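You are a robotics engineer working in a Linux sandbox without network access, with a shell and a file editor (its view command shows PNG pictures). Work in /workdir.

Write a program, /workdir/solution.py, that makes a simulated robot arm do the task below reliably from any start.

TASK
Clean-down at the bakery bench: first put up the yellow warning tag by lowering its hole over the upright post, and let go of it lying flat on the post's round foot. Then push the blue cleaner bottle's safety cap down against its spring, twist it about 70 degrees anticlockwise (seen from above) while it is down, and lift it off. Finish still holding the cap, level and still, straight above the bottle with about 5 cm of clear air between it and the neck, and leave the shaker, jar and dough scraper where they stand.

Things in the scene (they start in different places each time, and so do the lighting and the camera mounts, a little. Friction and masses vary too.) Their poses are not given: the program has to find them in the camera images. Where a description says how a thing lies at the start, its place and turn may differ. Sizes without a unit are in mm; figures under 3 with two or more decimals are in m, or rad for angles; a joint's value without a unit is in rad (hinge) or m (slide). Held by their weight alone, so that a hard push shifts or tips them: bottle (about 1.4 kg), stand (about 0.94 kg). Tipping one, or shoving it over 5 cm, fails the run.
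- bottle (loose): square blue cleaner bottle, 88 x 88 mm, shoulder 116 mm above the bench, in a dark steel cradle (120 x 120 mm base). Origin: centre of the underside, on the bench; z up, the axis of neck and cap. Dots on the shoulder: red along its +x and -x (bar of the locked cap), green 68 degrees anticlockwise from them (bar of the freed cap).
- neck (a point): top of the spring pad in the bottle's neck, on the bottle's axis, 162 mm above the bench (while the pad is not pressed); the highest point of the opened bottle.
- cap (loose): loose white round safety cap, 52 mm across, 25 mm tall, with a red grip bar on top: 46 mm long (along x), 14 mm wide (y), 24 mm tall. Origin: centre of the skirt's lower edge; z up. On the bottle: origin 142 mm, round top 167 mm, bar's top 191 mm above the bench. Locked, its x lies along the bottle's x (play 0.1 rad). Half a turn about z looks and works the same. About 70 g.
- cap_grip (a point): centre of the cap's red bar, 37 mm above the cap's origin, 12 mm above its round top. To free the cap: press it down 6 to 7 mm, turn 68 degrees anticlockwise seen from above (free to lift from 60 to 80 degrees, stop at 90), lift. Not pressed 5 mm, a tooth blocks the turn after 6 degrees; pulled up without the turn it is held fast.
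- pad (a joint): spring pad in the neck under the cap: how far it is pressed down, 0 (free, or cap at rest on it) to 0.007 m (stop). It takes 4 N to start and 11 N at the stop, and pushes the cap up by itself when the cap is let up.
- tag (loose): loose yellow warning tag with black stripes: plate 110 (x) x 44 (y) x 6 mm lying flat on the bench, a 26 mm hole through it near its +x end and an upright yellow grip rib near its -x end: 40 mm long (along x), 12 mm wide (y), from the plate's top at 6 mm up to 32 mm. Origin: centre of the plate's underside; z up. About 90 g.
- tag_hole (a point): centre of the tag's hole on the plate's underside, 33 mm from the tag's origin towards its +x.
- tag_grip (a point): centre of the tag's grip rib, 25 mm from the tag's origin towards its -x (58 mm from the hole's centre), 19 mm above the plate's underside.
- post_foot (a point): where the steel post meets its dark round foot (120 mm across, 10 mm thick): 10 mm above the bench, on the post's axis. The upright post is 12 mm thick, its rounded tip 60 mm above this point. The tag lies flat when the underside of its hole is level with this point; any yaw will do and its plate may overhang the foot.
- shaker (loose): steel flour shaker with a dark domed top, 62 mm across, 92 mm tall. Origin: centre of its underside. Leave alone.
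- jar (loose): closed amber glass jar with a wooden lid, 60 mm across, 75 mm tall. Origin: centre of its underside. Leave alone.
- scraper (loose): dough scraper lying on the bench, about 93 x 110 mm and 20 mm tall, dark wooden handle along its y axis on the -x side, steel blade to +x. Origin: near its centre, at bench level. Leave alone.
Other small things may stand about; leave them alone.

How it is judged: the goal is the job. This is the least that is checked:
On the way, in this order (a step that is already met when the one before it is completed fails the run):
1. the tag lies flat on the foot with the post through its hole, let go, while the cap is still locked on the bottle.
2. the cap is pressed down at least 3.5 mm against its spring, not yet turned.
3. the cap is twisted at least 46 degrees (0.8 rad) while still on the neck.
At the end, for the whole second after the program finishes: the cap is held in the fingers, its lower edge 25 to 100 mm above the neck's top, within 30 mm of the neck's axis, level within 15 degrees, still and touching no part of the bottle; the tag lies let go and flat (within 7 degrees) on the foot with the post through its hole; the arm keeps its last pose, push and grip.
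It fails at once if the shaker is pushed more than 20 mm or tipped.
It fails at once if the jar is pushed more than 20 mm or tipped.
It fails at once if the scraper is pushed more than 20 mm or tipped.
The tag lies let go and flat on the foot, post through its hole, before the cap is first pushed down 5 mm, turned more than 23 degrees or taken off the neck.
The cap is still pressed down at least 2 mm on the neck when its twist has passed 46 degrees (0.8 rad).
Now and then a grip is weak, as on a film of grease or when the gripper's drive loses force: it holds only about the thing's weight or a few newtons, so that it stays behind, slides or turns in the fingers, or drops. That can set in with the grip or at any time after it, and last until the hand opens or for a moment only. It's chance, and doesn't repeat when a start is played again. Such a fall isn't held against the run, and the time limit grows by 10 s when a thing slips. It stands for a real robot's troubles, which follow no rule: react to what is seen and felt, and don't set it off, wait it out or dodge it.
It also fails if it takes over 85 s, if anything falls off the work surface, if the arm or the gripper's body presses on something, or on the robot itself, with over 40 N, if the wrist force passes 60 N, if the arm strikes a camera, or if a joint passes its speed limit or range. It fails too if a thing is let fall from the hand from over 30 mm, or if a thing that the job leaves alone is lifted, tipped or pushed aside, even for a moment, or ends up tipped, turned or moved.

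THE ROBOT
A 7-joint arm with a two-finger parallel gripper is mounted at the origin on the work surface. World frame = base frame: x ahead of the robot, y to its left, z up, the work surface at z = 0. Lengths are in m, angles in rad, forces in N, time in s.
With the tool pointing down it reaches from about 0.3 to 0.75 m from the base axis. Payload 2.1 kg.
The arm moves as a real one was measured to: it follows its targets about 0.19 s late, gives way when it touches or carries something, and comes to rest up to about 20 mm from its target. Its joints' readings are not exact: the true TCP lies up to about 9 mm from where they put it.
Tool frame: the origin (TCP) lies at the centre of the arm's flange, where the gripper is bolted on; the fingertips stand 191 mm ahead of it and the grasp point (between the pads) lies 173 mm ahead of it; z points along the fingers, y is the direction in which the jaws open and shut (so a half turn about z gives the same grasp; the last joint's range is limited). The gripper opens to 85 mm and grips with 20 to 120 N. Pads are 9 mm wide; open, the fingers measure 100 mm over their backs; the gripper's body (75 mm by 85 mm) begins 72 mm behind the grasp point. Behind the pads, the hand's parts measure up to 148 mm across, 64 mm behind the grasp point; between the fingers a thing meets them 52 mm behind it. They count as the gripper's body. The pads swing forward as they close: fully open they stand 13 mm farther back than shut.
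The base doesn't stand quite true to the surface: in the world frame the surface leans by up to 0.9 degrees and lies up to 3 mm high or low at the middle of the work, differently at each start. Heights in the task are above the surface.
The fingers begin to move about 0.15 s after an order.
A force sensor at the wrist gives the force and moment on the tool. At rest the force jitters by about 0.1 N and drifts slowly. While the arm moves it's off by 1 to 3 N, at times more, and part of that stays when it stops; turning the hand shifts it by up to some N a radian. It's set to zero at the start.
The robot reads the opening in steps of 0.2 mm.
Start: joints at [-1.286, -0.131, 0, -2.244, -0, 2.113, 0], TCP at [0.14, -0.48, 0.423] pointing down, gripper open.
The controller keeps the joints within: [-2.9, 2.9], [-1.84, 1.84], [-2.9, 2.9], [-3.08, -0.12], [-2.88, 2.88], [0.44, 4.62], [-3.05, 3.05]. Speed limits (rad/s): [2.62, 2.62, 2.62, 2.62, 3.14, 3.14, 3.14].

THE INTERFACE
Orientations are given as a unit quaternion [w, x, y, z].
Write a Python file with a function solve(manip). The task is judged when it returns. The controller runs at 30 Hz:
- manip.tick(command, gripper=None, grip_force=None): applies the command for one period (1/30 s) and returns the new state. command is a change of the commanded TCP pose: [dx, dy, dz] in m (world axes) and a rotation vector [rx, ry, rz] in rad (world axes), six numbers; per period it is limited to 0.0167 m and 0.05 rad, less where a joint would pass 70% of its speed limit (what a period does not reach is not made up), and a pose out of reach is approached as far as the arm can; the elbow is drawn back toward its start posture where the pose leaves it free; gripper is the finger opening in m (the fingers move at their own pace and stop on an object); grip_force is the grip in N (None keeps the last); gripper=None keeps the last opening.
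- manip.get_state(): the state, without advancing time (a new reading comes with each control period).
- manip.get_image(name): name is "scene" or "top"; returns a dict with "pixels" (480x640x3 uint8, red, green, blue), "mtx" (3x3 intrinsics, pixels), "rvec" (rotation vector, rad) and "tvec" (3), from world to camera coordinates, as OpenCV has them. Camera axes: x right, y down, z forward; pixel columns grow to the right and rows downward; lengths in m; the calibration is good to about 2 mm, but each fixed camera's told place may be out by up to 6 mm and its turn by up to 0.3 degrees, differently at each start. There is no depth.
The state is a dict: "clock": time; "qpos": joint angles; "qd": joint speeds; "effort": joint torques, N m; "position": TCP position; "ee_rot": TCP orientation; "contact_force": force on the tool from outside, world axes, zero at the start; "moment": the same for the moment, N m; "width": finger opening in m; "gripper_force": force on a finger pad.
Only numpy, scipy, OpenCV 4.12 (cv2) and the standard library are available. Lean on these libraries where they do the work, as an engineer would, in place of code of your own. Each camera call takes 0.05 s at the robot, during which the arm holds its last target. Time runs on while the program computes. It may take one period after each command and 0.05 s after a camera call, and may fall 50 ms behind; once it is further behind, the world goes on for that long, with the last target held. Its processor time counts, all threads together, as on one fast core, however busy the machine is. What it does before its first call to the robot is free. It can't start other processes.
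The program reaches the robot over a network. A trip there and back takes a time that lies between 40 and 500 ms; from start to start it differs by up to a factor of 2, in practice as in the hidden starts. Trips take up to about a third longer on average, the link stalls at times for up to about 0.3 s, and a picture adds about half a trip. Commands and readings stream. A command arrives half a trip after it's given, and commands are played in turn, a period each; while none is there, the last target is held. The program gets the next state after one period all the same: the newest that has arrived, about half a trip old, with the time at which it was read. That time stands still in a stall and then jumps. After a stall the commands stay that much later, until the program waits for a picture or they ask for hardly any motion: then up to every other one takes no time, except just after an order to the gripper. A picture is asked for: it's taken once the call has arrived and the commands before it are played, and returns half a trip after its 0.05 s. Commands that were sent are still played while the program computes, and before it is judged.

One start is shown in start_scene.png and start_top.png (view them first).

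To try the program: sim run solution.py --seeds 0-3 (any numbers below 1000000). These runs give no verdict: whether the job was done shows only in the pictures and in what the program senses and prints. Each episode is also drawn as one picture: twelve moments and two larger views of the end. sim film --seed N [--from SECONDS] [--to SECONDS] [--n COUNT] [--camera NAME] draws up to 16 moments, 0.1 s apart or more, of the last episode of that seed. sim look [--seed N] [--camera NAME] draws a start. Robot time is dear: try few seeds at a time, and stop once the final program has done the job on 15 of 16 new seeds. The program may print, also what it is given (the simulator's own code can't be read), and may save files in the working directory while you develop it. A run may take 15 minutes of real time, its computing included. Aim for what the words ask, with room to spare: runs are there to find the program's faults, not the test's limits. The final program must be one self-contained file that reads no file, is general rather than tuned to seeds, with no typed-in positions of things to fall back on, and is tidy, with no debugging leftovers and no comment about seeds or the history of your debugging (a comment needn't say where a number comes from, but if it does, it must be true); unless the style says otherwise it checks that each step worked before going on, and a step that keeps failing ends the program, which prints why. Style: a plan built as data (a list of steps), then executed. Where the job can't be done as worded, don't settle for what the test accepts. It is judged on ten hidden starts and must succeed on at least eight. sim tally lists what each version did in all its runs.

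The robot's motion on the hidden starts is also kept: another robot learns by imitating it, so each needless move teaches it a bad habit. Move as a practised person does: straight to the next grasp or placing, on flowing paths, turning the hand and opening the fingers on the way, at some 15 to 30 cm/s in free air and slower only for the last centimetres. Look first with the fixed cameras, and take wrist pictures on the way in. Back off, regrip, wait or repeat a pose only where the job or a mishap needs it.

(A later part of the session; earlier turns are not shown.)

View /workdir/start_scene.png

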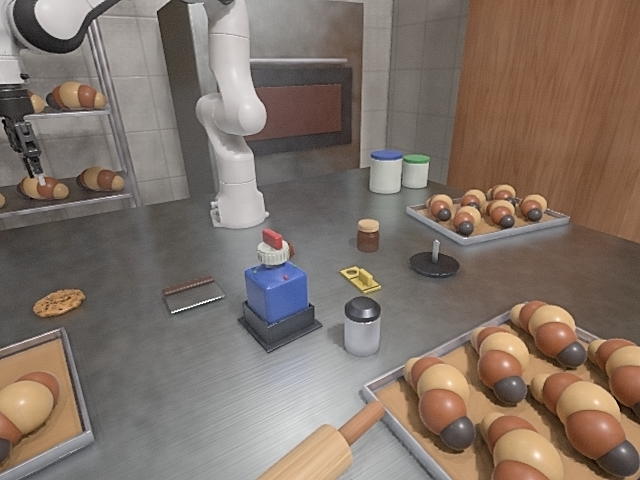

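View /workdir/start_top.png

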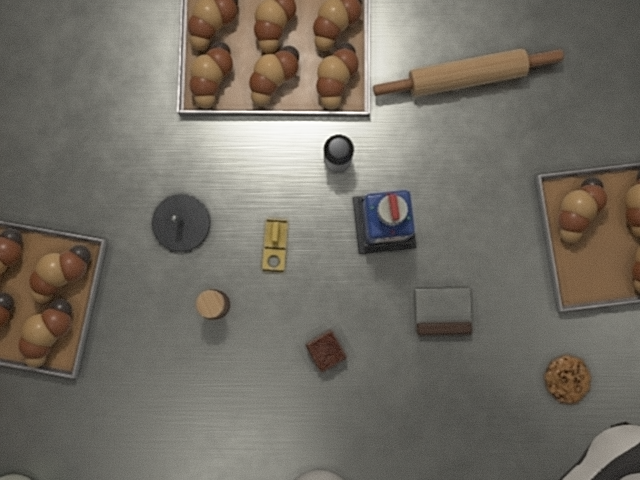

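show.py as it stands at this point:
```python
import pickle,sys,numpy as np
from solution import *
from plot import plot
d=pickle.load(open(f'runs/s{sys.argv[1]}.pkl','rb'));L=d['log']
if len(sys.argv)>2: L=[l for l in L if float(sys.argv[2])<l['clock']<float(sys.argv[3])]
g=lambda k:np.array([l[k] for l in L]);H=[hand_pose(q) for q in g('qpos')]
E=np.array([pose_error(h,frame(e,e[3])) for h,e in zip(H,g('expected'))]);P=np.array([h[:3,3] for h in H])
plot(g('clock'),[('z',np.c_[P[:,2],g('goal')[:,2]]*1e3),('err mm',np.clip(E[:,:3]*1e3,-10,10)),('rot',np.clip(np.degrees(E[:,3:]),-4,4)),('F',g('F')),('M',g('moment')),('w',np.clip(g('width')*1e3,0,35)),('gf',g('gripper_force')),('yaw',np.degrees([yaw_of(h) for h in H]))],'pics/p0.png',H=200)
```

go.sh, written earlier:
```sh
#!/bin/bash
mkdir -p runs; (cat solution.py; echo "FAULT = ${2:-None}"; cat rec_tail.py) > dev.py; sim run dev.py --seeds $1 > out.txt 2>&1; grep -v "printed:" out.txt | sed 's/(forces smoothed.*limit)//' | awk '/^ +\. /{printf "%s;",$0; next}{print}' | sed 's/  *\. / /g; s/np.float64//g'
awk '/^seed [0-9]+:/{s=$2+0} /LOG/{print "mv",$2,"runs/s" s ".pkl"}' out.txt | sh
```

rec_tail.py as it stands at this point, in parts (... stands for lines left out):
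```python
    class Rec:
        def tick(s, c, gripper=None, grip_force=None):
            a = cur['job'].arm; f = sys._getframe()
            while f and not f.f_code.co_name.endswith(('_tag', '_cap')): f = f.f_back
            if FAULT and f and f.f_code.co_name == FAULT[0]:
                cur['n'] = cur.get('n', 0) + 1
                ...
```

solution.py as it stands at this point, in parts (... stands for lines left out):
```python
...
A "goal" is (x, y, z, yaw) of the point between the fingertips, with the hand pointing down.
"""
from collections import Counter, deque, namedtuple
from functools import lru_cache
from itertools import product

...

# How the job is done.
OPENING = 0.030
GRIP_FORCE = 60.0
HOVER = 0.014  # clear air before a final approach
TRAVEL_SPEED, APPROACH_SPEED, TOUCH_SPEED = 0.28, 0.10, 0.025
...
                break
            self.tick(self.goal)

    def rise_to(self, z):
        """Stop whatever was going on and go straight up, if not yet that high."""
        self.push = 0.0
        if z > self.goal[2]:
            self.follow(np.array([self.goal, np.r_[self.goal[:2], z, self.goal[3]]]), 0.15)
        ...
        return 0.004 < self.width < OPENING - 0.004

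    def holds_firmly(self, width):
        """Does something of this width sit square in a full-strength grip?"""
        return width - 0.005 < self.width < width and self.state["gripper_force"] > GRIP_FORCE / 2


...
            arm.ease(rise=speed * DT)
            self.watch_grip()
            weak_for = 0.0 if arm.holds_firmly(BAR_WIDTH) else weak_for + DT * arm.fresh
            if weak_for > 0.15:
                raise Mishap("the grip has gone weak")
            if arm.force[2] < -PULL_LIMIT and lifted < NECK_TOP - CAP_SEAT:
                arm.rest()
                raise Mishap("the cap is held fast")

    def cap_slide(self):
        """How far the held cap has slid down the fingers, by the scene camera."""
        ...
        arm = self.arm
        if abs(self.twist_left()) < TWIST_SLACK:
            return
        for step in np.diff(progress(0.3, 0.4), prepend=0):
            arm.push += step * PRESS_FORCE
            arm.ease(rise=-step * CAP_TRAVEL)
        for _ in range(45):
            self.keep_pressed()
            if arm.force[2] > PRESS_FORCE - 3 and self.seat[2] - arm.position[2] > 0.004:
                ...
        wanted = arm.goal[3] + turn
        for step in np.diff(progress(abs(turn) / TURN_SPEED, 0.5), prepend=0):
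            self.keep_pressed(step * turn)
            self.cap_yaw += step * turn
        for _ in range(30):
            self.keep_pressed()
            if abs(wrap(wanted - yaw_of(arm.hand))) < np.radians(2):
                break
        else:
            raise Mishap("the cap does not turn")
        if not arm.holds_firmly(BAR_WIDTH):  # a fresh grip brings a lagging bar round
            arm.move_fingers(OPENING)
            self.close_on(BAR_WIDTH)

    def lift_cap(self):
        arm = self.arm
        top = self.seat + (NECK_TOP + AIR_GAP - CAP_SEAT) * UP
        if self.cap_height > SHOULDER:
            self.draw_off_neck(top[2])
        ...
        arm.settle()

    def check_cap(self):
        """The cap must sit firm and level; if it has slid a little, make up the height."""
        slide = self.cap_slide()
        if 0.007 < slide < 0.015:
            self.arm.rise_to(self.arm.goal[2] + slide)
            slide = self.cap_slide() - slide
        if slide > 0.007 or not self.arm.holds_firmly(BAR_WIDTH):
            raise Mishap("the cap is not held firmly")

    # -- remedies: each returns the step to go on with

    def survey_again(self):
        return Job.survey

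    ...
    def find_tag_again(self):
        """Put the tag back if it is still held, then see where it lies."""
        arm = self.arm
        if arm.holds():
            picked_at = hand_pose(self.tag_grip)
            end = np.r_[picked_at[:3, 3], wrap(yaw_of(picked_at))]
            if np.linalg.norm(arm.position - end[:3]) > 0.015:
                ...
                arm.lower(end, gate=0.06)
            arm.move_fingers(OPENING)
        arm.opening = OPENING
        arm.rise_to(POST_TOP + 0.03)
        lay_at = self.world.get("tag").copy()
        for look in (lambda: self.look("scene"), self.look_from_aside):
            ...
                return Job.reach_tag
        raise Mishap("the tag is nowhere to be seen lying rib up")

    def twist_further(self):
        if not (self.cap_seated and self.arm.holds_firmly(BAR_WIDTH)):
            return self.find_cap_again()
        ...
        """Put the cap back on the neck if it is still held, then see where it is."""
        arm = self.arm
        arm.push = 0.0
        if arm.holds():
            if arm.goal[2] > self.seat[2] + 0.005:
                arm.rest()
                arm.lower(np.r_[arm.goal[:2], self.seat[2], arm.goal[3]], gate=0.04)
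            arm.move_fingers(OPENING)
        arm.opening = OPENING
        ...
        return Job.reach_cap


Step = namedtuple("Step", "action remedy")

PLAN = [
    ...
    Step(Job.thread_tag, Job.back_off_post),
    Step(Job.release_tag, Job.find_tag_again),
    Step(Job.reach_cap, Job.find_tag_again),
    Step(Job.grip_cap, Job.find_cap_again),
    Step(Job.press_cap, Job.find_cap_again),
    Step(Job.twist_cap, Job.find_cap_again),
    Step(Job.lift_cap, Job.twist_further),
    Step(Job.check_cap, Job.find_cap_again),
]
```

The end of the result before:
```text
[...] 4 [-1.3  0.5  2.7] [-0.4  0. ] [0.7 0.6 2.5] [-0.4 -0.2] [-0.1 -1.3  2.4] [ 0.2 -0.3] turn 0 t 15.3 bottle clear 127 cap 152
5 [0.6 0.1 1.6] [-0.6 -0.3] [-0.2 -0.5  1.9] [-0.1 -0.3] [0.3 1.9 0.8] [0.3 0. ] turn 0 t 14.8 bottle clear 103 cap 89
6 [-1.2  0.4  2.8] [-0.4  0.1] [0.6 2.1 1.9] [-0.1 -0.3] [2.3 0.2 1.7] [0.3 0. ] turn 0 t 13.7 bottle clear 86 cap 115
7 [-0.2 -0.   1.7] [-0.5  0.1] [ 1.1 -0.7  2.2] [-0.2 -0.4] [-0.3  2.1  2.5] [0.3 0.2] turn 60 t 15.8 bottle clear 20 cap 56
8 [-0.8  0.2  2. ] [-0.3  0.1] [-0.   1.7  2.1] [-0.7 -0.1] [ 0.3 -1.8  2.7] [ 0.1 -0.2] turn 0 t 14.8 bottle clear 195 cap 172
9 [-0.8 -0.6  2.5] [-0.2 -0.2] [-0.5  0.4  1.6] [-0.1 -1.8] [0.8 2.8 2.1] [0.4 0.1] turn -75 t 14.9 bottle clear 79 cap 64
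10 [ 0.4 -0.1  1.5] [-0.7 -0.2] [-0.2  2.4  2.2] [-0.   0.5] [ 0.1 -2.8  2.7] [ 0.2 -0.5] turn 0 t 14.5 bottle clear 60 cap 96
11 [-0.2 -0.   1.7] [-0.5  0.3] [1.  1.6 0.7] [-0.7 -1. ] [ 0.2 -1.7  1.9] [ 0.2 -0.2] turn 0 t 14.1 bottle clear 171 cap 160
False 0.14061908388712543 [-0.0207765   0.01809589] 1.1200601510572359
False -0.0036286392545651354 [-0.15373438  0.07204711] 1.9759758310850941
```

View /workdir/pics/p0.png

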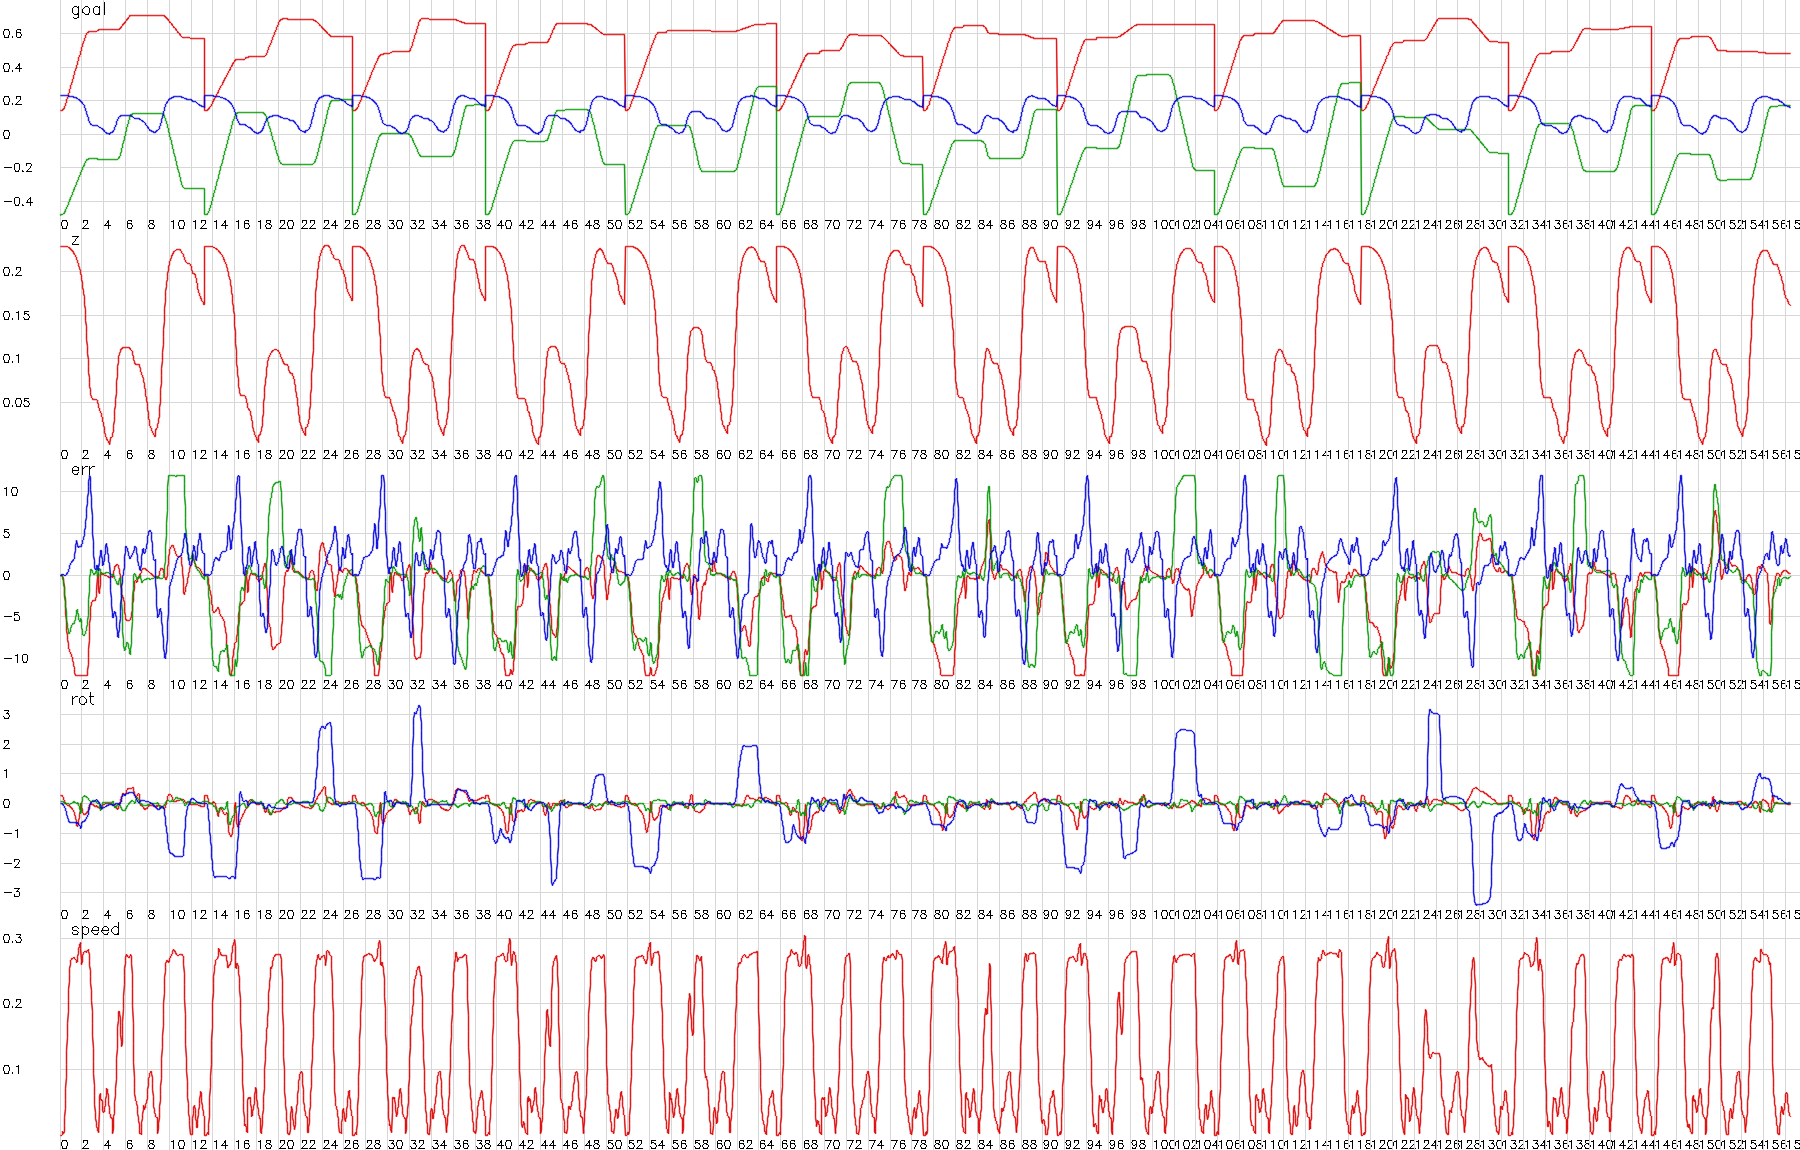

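```bash
cd /workdir; ./go.sh 17-20 "('lift_cap',35,.022,5)"; ./go.sh 21-22 "('thread_tag',2,.02,5)"
```

```text
seed 17: ran (33.35 s, 0.07 s of it while the program computed)
  peaks : {'wrist_N': 20.79, 'joint_speed': 0.34}
 lower 0.7; match_held ((0.0), 0.95); lower 0.4; lower 0.3;    19.4 s, lift_cap: the grip has gone weak
 lower 13.0; lower -0.3;    FORCED DROP ('lift_cap', 35, 0.022, 5) [0.634 0.215 0.178]
    25.3 s, lift_cap: the grip has gone weak
 lower 2.7; lower -0.3; match_held ((0.0), 0.91); cap_slide 1.6;    Done: the tag is up and the cap is held above the bottle.
    LOG runs/r1799219105_28318.pkl slip [ 0.1  0.1 -0.2] end 32.0
seed 18: ran (26.32 s, 0.07 s of it while the program computed)
  peaks : {'wrist_N': 21.95, 'joint_speed': 0.49}
 lower 3.1; match_held ((0.0), 0.93); lower 3.9; lower -0.3;    FORCED DROP ('lift_cap', 35, 0.022, 5) [ 0.567 -0.157  0.203]
 match_held ((48.5), 0.19);    20.5 s, check_cap: it slipped out of the fingers
 lower 0.0; match_held ((0.0), 0.91); cap_slide 2.7;    Done: the tag is up and the cap is held above the bottle.
    LOG runs/r1799219075_28323.pkl slip [-0.1 -0.   0. ] end 25.0
seed 19: ran (32.52 s, 0.07 s of it while the program computed)
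  peaks : {'wrist_N': 21.26, 'joint_speed': 0.48}
 lower -0.5; match_held ((0.0), 0.93); lower 2.8; lower -2.1;    18.6 s, lift_cap: the grip has gone weak
 lower -1.6;    FORCED DROP ('lift_cap', 35, 0.022, 5) [ 0.655 -0.199  0.179]
    24.9 s, lift_cap: the grip has gone weak
 lower 61.4; lower -1.6; match_held ((0.0), 0.91); cap_slide 2.0;    Done: the tag is up and the cap is held above the bottle.
    LOG runs/r1799219103_28320.pkl slip [-0.1 -0.  -1.7] end 31.2
seed 20: ran (26.91 s, 0.12 s of it while the program computed)
  peaks : {'wrist_N': 21.14, 'joint_speed': 0.33}
 lower 0.6; match_held ((0.0), 0.94); lower 1.6; lower -1.5;    FORCED DROP ('lift_cap', 35, 0.022, 5) [ 0.643 -0.311  0.184]
 match_held ((-40.1), 0.18);    20.7 s, check_cap: it slipped out of the fingers
 lower -1.1; match_held ((0.0), 0.89); cap_slide 1.3;    Done: the tag is up and the cap is held above the bottle.
    LOG runs/r1799219074_28321.pkl slip [-0.1 -0.  -1.5] end 25.6
seed 17 drawn, picture: /workdir/pics/film_39_17.png
seed 18 drawn, picture: /workdir/pics/film_39_18.png
seed 19 drawn, picture: /workdir/pics/film_39_19.png
seed 20 drawn, picture: /workdir/pics/film_39_20.png
4 run
seed 21: ran (21.24 s, 0.05 s of it while the program computed)
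  peaks : {'wrist_N': 21.38, 'joint_speed': 0.39}
 lower 1.4; match_held ((0.0), 0.92);    FORCED DROP ('thread_tag', 2, 0.02, 5) [ 0.672 -0.236  0.093]
    8.8 s, thread_tag: it slipped out of the fingers
 lower -3.8; match_held ((0.0), 0.94); cap_slide -0.6;    Done: the tag is up and the cap is held above the bottle.
    LOG runs/r1799219172_941.pkl slip [-0.1  0.  -1.3] end 19.9
seed 22: ran (22.92 s, 0.07 s of it while the program computed)
  peaks : {'wrist_N': 20.65, 'joint_speed': 0.34}
 lower -1.9; match_held ((0.0), 0.96);    FORCED DROP ('thread_tag', 2, 0.02, 5) [0.57  0.202 0.09 ]
    11.1 s, thread_tag: it slipped out of the fingers
 lower -1.5; match_held ((0.0), 0.9); cap_slide 2.1;    Done: the tag is up and the cap is held above the bottle.
    LOG runs/r1799219176_942.pkl slip [-0.  -0.  -0.8] end 21.6
seed 21 drawn, picture: /workdir/pics/film_41_21.png
seed 22 drawn, picture: /workdir/pics/film_41_22.png
2 run
```

```bash
cd /workdir; python3 show.py 17 15 28; cp pics/p0.png pics/p1.png; python3 show.py 19 14.5 28
```

View /workdir/pics/p1.png

View /workdir/pics/p0.png

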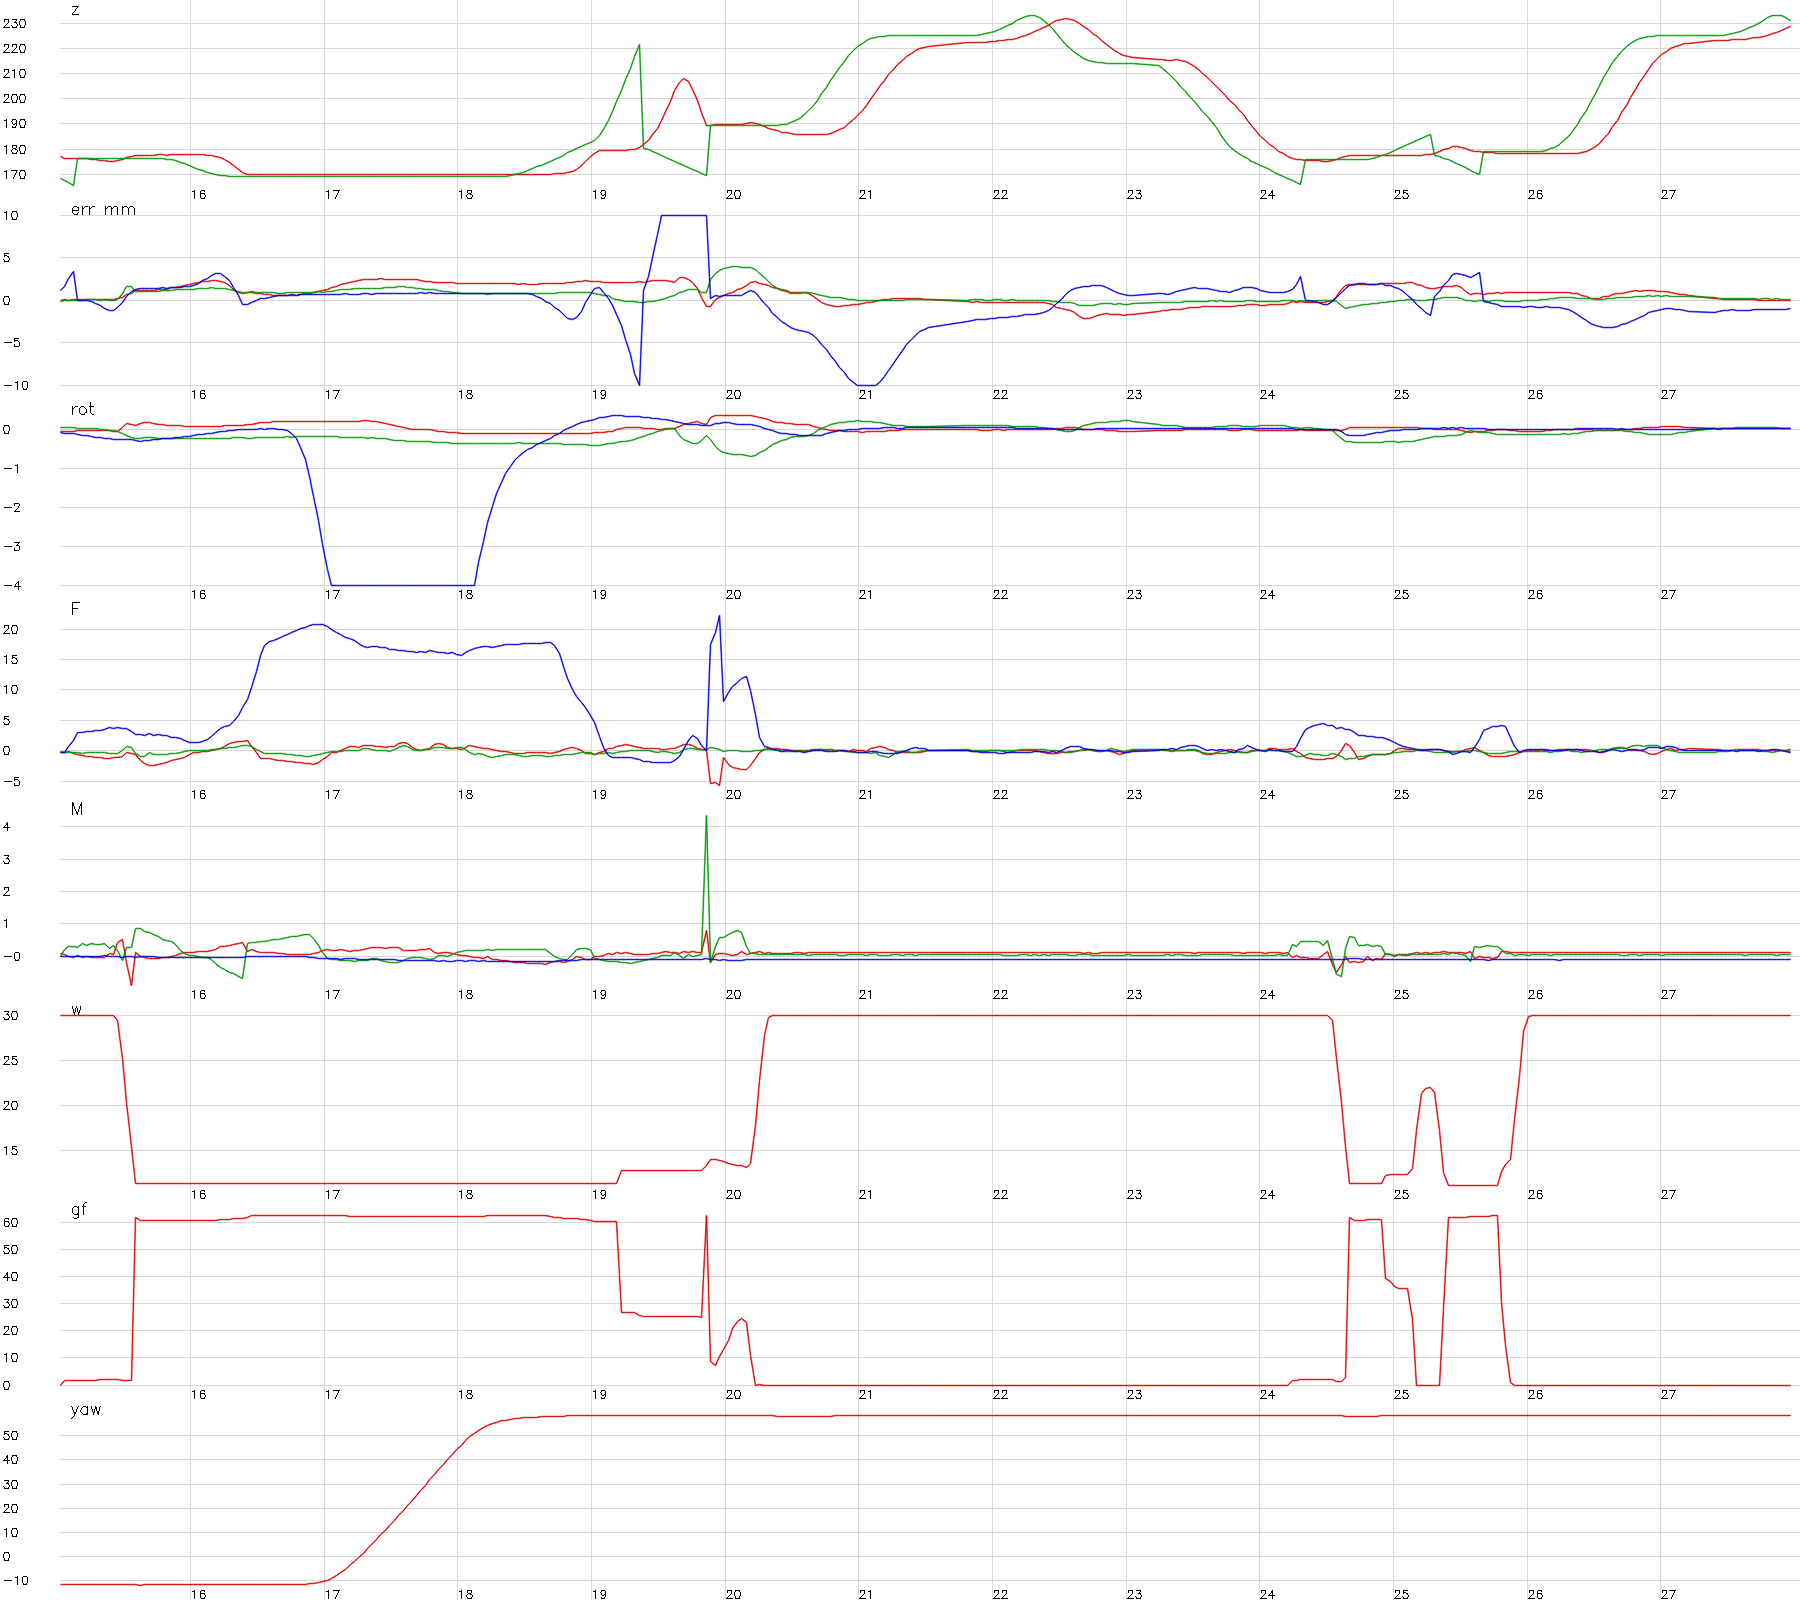

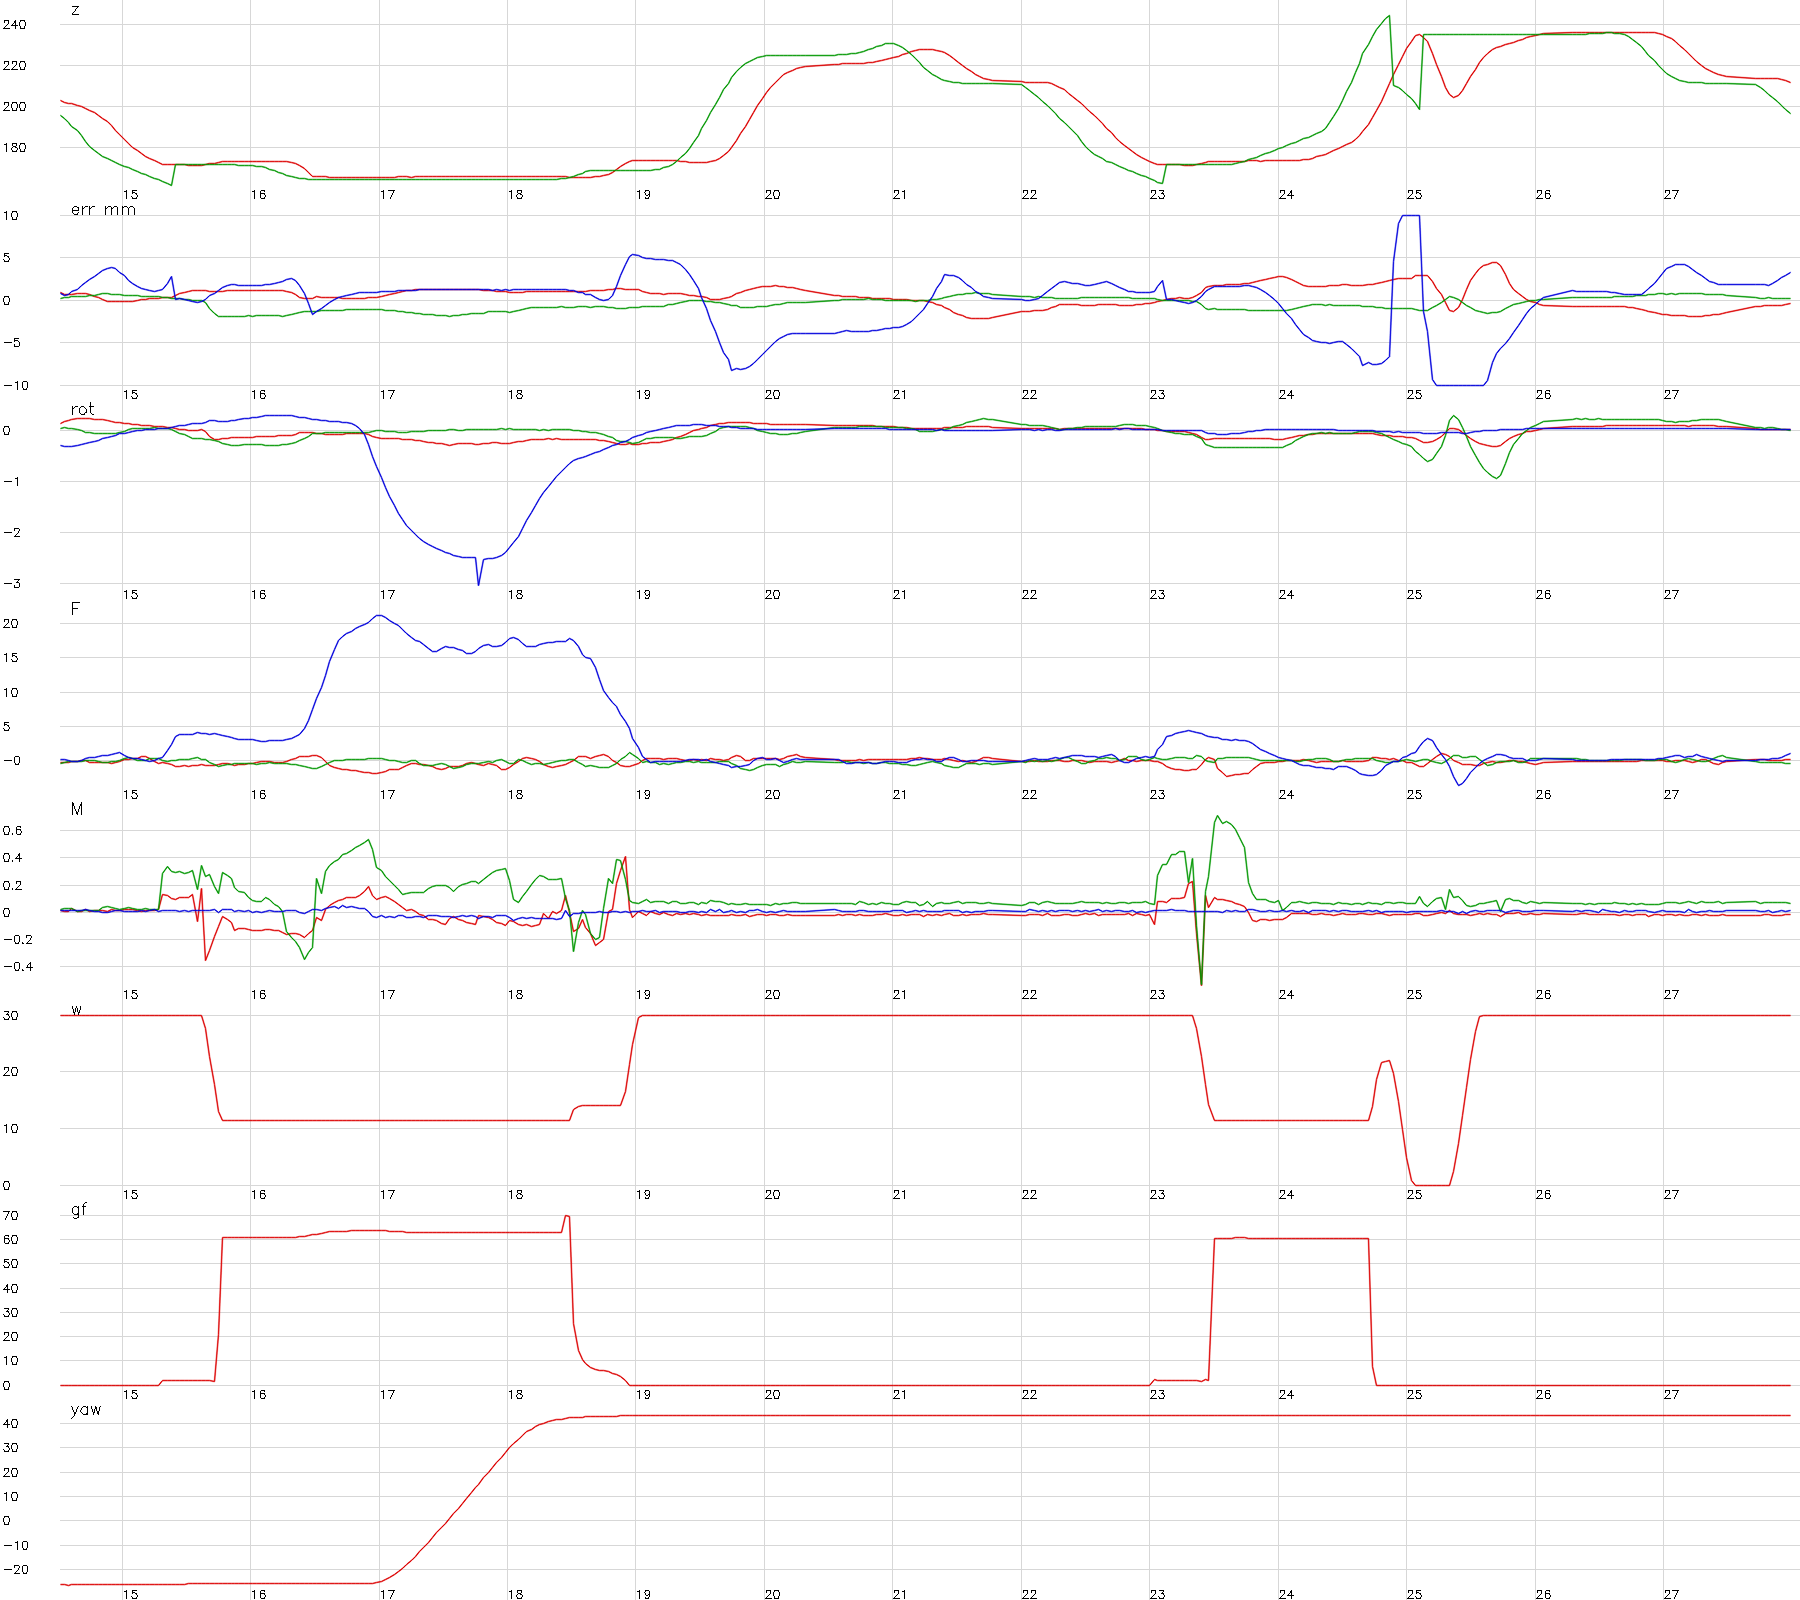

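```bash
cd /workdir; python3 - <<'E'
s=open('solution.py').read()
def rep(a,b):
    global s
    assert s.count(a)==1,(a,s.count(a)); s=s.replace(a,b)
def cut(a,b,new):
    global s
    i=s.index(a);j=s.index(b,i); s=s[:i]+new+s[j:]
rep('from functools','from contextlib import suppress\nfrom functools')
rep('GRIP_FORCE = 60.0','GRIP_FORCE, WEAK_GRIP = 60.0, 18.0')
rep('''        """Does something of this width sit square in a full-strength grip?"""
        return width - 0.005 < self.width < width and self.state["gripper_force"] > GRIP_FORCE / 2''','''        """Does something of this width sit square in the fingers, well squeezed?"""
        return width - 0.005 < self.width < width and self.state["gripper_force"] > WEAK_GRIP''')
rep('''    def rise_to(self, z):
        """Stop whatever was going on and go straight up, if not yet that high."""
''','''    def halt(self):
        """Brake, and wait until the readings show the hand at rest."""
        self.goal = self.smooth + self.velocity / SMOOTHING
        for periods in range(40):
            self.ease()
            if periods > self.under_way.maxlen + 3 and self.fresh and self.speed < 0.012:
                break

    def rise_to(self, z):
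        """Stop pushing and go straight up, if not yet that high."""
''')
rep('''        for step in np.diff(progress(0.3, 0.4), prepend=0):
            arm.push += step * PRESS_FORCE
            arm.ease(rise=-step * CAP_TRAVEL)
''','''        more, down = PRESS_FORCE - arm.push, arm.goal[2] - self.seat[2] + CAP_TRAVEL
        for step in np.diff(progress(0.3, 0.4), prepend=0):
            arm.push += step * more
            arm.ease(rise=-step * down)
''')
cut('''            self.cap_yaw += step * turn''','    def lift_cap','''            self.cap_yaw += step * turn
            if arm.width > BAR_WIDTH + 0.001:
                raise Mishap("the bar turns in the fingers")
        for _ in range(30):
            self.keep_pressed()
            if abs(wrap(wanted - yaw_of(arm.hand))) < np.radians(2):
                break
        else:
            raise Mishap("the cap does not turn")
        if not arm.holds_firmly(BAR_WIDTH):
            raise Mishap("the grip has gone weak")

''')
rep('''        top = self.seat + (''','''        if self.cap_seated:
            self.seat[:2] = arm.position[:2]
        top = self.seat + (''')
rep('''                arm.rest()
                raise Mishap("the cap is held fast")''','''                arm.rest()
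                self.free_yaw += np.radians(7)  # so that the next try turns it further
                raise Mishap("the cap is held fast")''')
rep('''            if weak_for > 0.15:''','''            if weak_for > 0.15 and lifted < NECK_TOP - CAP_SEAT:''')
cut('''        """The cap must sit firm''','''    # -- remedies''','''        """The cap must sit firm and level; if it has slid a little, make up the height."""
        arm = self.arm
        slide = self.cap_slide()
        if slide > 0.016 or not arm.holds_firmly(BAR_WIDTH):
            raise Mishap("the cap is not held firmly")
        if slide > 0.006:
            arm.rise_to(arm.goal[2] + slide)
            if self.cap_slide() > slide + 0.003:
                raise Mishap("the cap keeps sliding")

''')
cut('''        if arm.holds():
            picked_at''','''        arm.rise_to(POST_TOP + 0.03)''','''        arm.halt()
        if arm.holds():
            picked_at = hand_pose(self.tag_grip)
            end = np.r_[picked_at[:3, 3], yaw_of(picked_at)]
            if np.linalg.norm(arm.position - end[:3]) > 0.015:
                with suppress(Mishap):  # if it slips on the way, the search below finds it
                    arm.rise_to(self.goal_over_post(arm.goal[3], POST_TOP + HOVER)[2])
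                    self.travel(end + (0, 0, 0.07, 0), self.hand_and_tag(), 0.01, self.watch_grip)
                    arm.lower(end, gate=0.06, watch=self.watch_grip)
        arm.move_fingers(OPENING)
''')
cut('    def twist_further','Step = namedtuple','''    def regrip_cap(self):
        """Put the cap back on the neck if it is still held, and take hold of it afresh."""
        arm = self.arm
        arm.halt()
        with suppress(Mishap):  # if this goes wrong too, the search below finds it
            if arm.holds() and arm.position[2] > self.seat[2] + 0.005:
                arm.push = 0.0
                arm.lower(np.r_[self.seat, arm.goal[3]], gate=0.04, watch=self.watch_grip)
            if arm.holds() and self.cap_seated and arm.position[2] < self.seat[2] + 0.005:
                arm.move_fingers(OPENING)
                self.close_on(BAR_WIDTH)
                return Job.press_cap
        arm.move_fingers(OPENING)
        arm.rise_to(self.cap_goal(BAR_TOP + HOVER)[2])
        if self.sees_cap_seated(self.look("scene")):
            was_seated, self.cap_seated, self.cap_height = self.cap_seated, True, CAP_SEAT
            return Job.grip_cap if was_seated else Job.reach_cap
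        self.locate_cap(self.look_from_aside(), self.look("scene"))
        return Job.reach_cap


''')
s=s.replace('Job.find_cap_again','Job.regrip_cap').replace('Job.twist_further','Job.regrip_cap')
open('solution.py','w').write(s)
E
sed -i "s/endswith(('_tag', '_cap'))/endswith(('_tag', '_cap', '_again'))/" rec_tail.py
./go.sh 23 "('twist_cap',15,.021,999)"; ./go.sh 24 "('lift_cap',14,.016,999)"; ./go.sh 25-27 "('lift_cap',46,.022,4)"
```

```text
seed 23: ran (33.37 s, 0.07 s of it while the program computed)
  peaks : {'wrist_N': 18.79, 'joint_speed': 0.42}
 lower 2.5;    7.0 s, carry_tag: it slipped out of the fingers
 lower 1.2; match_held ((0.0), 0.95); lower 2.2; lower -2.0;    FORCED DROP ('twist_cap', 15, 0.021, 999) [0.59  0.127 0.168]
    27.3 s, twist_cap: the bar turns in the fingers
 match_held ((0.0), 0.91); cap_slide 1.4;    Done: the tag is up and the cap is held above the bottle.
    LOG runs/r1799219401_2980.pkl slip [ 0.4 -0.  -0.4] end 32.0
seed 23 drawn, picture: /workdir/pics/film_42_23.png
1 run
seed 24: ran (24.2 s, 0.07 s of it while the program computed)
  peaks : {'wrist_N': 21.17, 'joint_speed': 0.35}
 lower 0.7; match_held ((0.0), 0.94); lower 5.8; lower -1.9;    FORCED DROP ('lift_cap', 14, 0.016, 999) [ 0.545 -0.285  0.166]
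    18.9 s, lift_cap: the grip has gone weak
 lower -1.2; match_held ((0.0), 0.93); cap_slide 0.8;    Done: the tag is up and the cap is held above the bottle.
    LOG runs/r1799219474_4102.pkl slip [ 0.  -0.  -2.4] end 22.9
seed 24 drawn, picture: /workdir/pics/film_43_24.png
1 run
seed 25: ran (24.77 s, 0.09 s of it while the program computed)
  peaks : {'wrist_N': 19.03, 'joint_speed': 0.41}
 lower 1.4; match_held ((0.0), 0.92); lower -0.1; lower -1.7;    FORCED DROP ('lift_cap', 46, 0.022, 4) [0.574 0.078 0.237]
 match_held ((0.0), 0.95); cap_slide 1.5;    19.1 s, check_cap: the cap is not held firmly
    Giving up: the cap is nowhere to be seen standing upright
    LOG runs/r1799219547_5061.pkl slip [ 0.1  0.  -0.3] end 23.4
seed 26: ran (36.25 s, 0.07 s of it while the program computed)
  peaks : {'wrist_N': 19.34, 'joint_speed': 0.38}
 lower -1.3; match_held ((0.0), 0.88); lower -0.4; lower -1.9;    FORCED DROP ('lift_cap', 46, 0.022, 4) [0.643 0.183 0.234]
 match_held ((0.0), 0.91); cap_slide 0.8;    19.2 s, check_cap: the cap is not held firmly
 lower 8.2; match_held ((-14.1), 0.85);    29.9 s, check_cap: the cap hangs askew
 lower 33.0;    Giving up: the cap is nowhere to be seen standing upright
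    LOG runs/r1799219600_5063.pkl slip [ 0.3  0.2 -2.2] end 34.9
seed 27: ran (57.77 s, 0.07 s of it while the program computed)
  peaks : {'wrist_N': 21.47, 'joint_speed': 0.34}
 lower 0.4; match_held ((0.0), 0.95); lower 3.0; lower 0.6;    FORCED DROP ('lift_cap', 46, 0.022, 4) [ 0.594 -0.181  0.22 ]
 match_held ((-57.7), 0.15); cap_slide 0.0;    20.7 s, check_cap: the cap is not held firmly
 lower 10.5;    30.0 s, grip_cap: no firm grip (opening 14.6 mm)
 lower 11.4; lower 13.5;    39.2 s, grip_cap: the fingers came down on the bar
 lower 12.5;    47.8 s, grip_cap: the fingers came down on the bar
 lower 12.6;    56.4 s, grip_cap: the fingers came down on the bar
    Giving up: grip_cap failed 4 times
    LOG runs/r1799219661_5065.pkl slip [-0.1 -0.  -3.7] end 56.4
seed 25 drawn, picture: /workdir/pics/film_46_25.png
seed 26 drawn, picture: /workdir/pics/film_46_26.png
seed 27 drawn, picture: /workdir/pics/film_46_27.png
3 run
```

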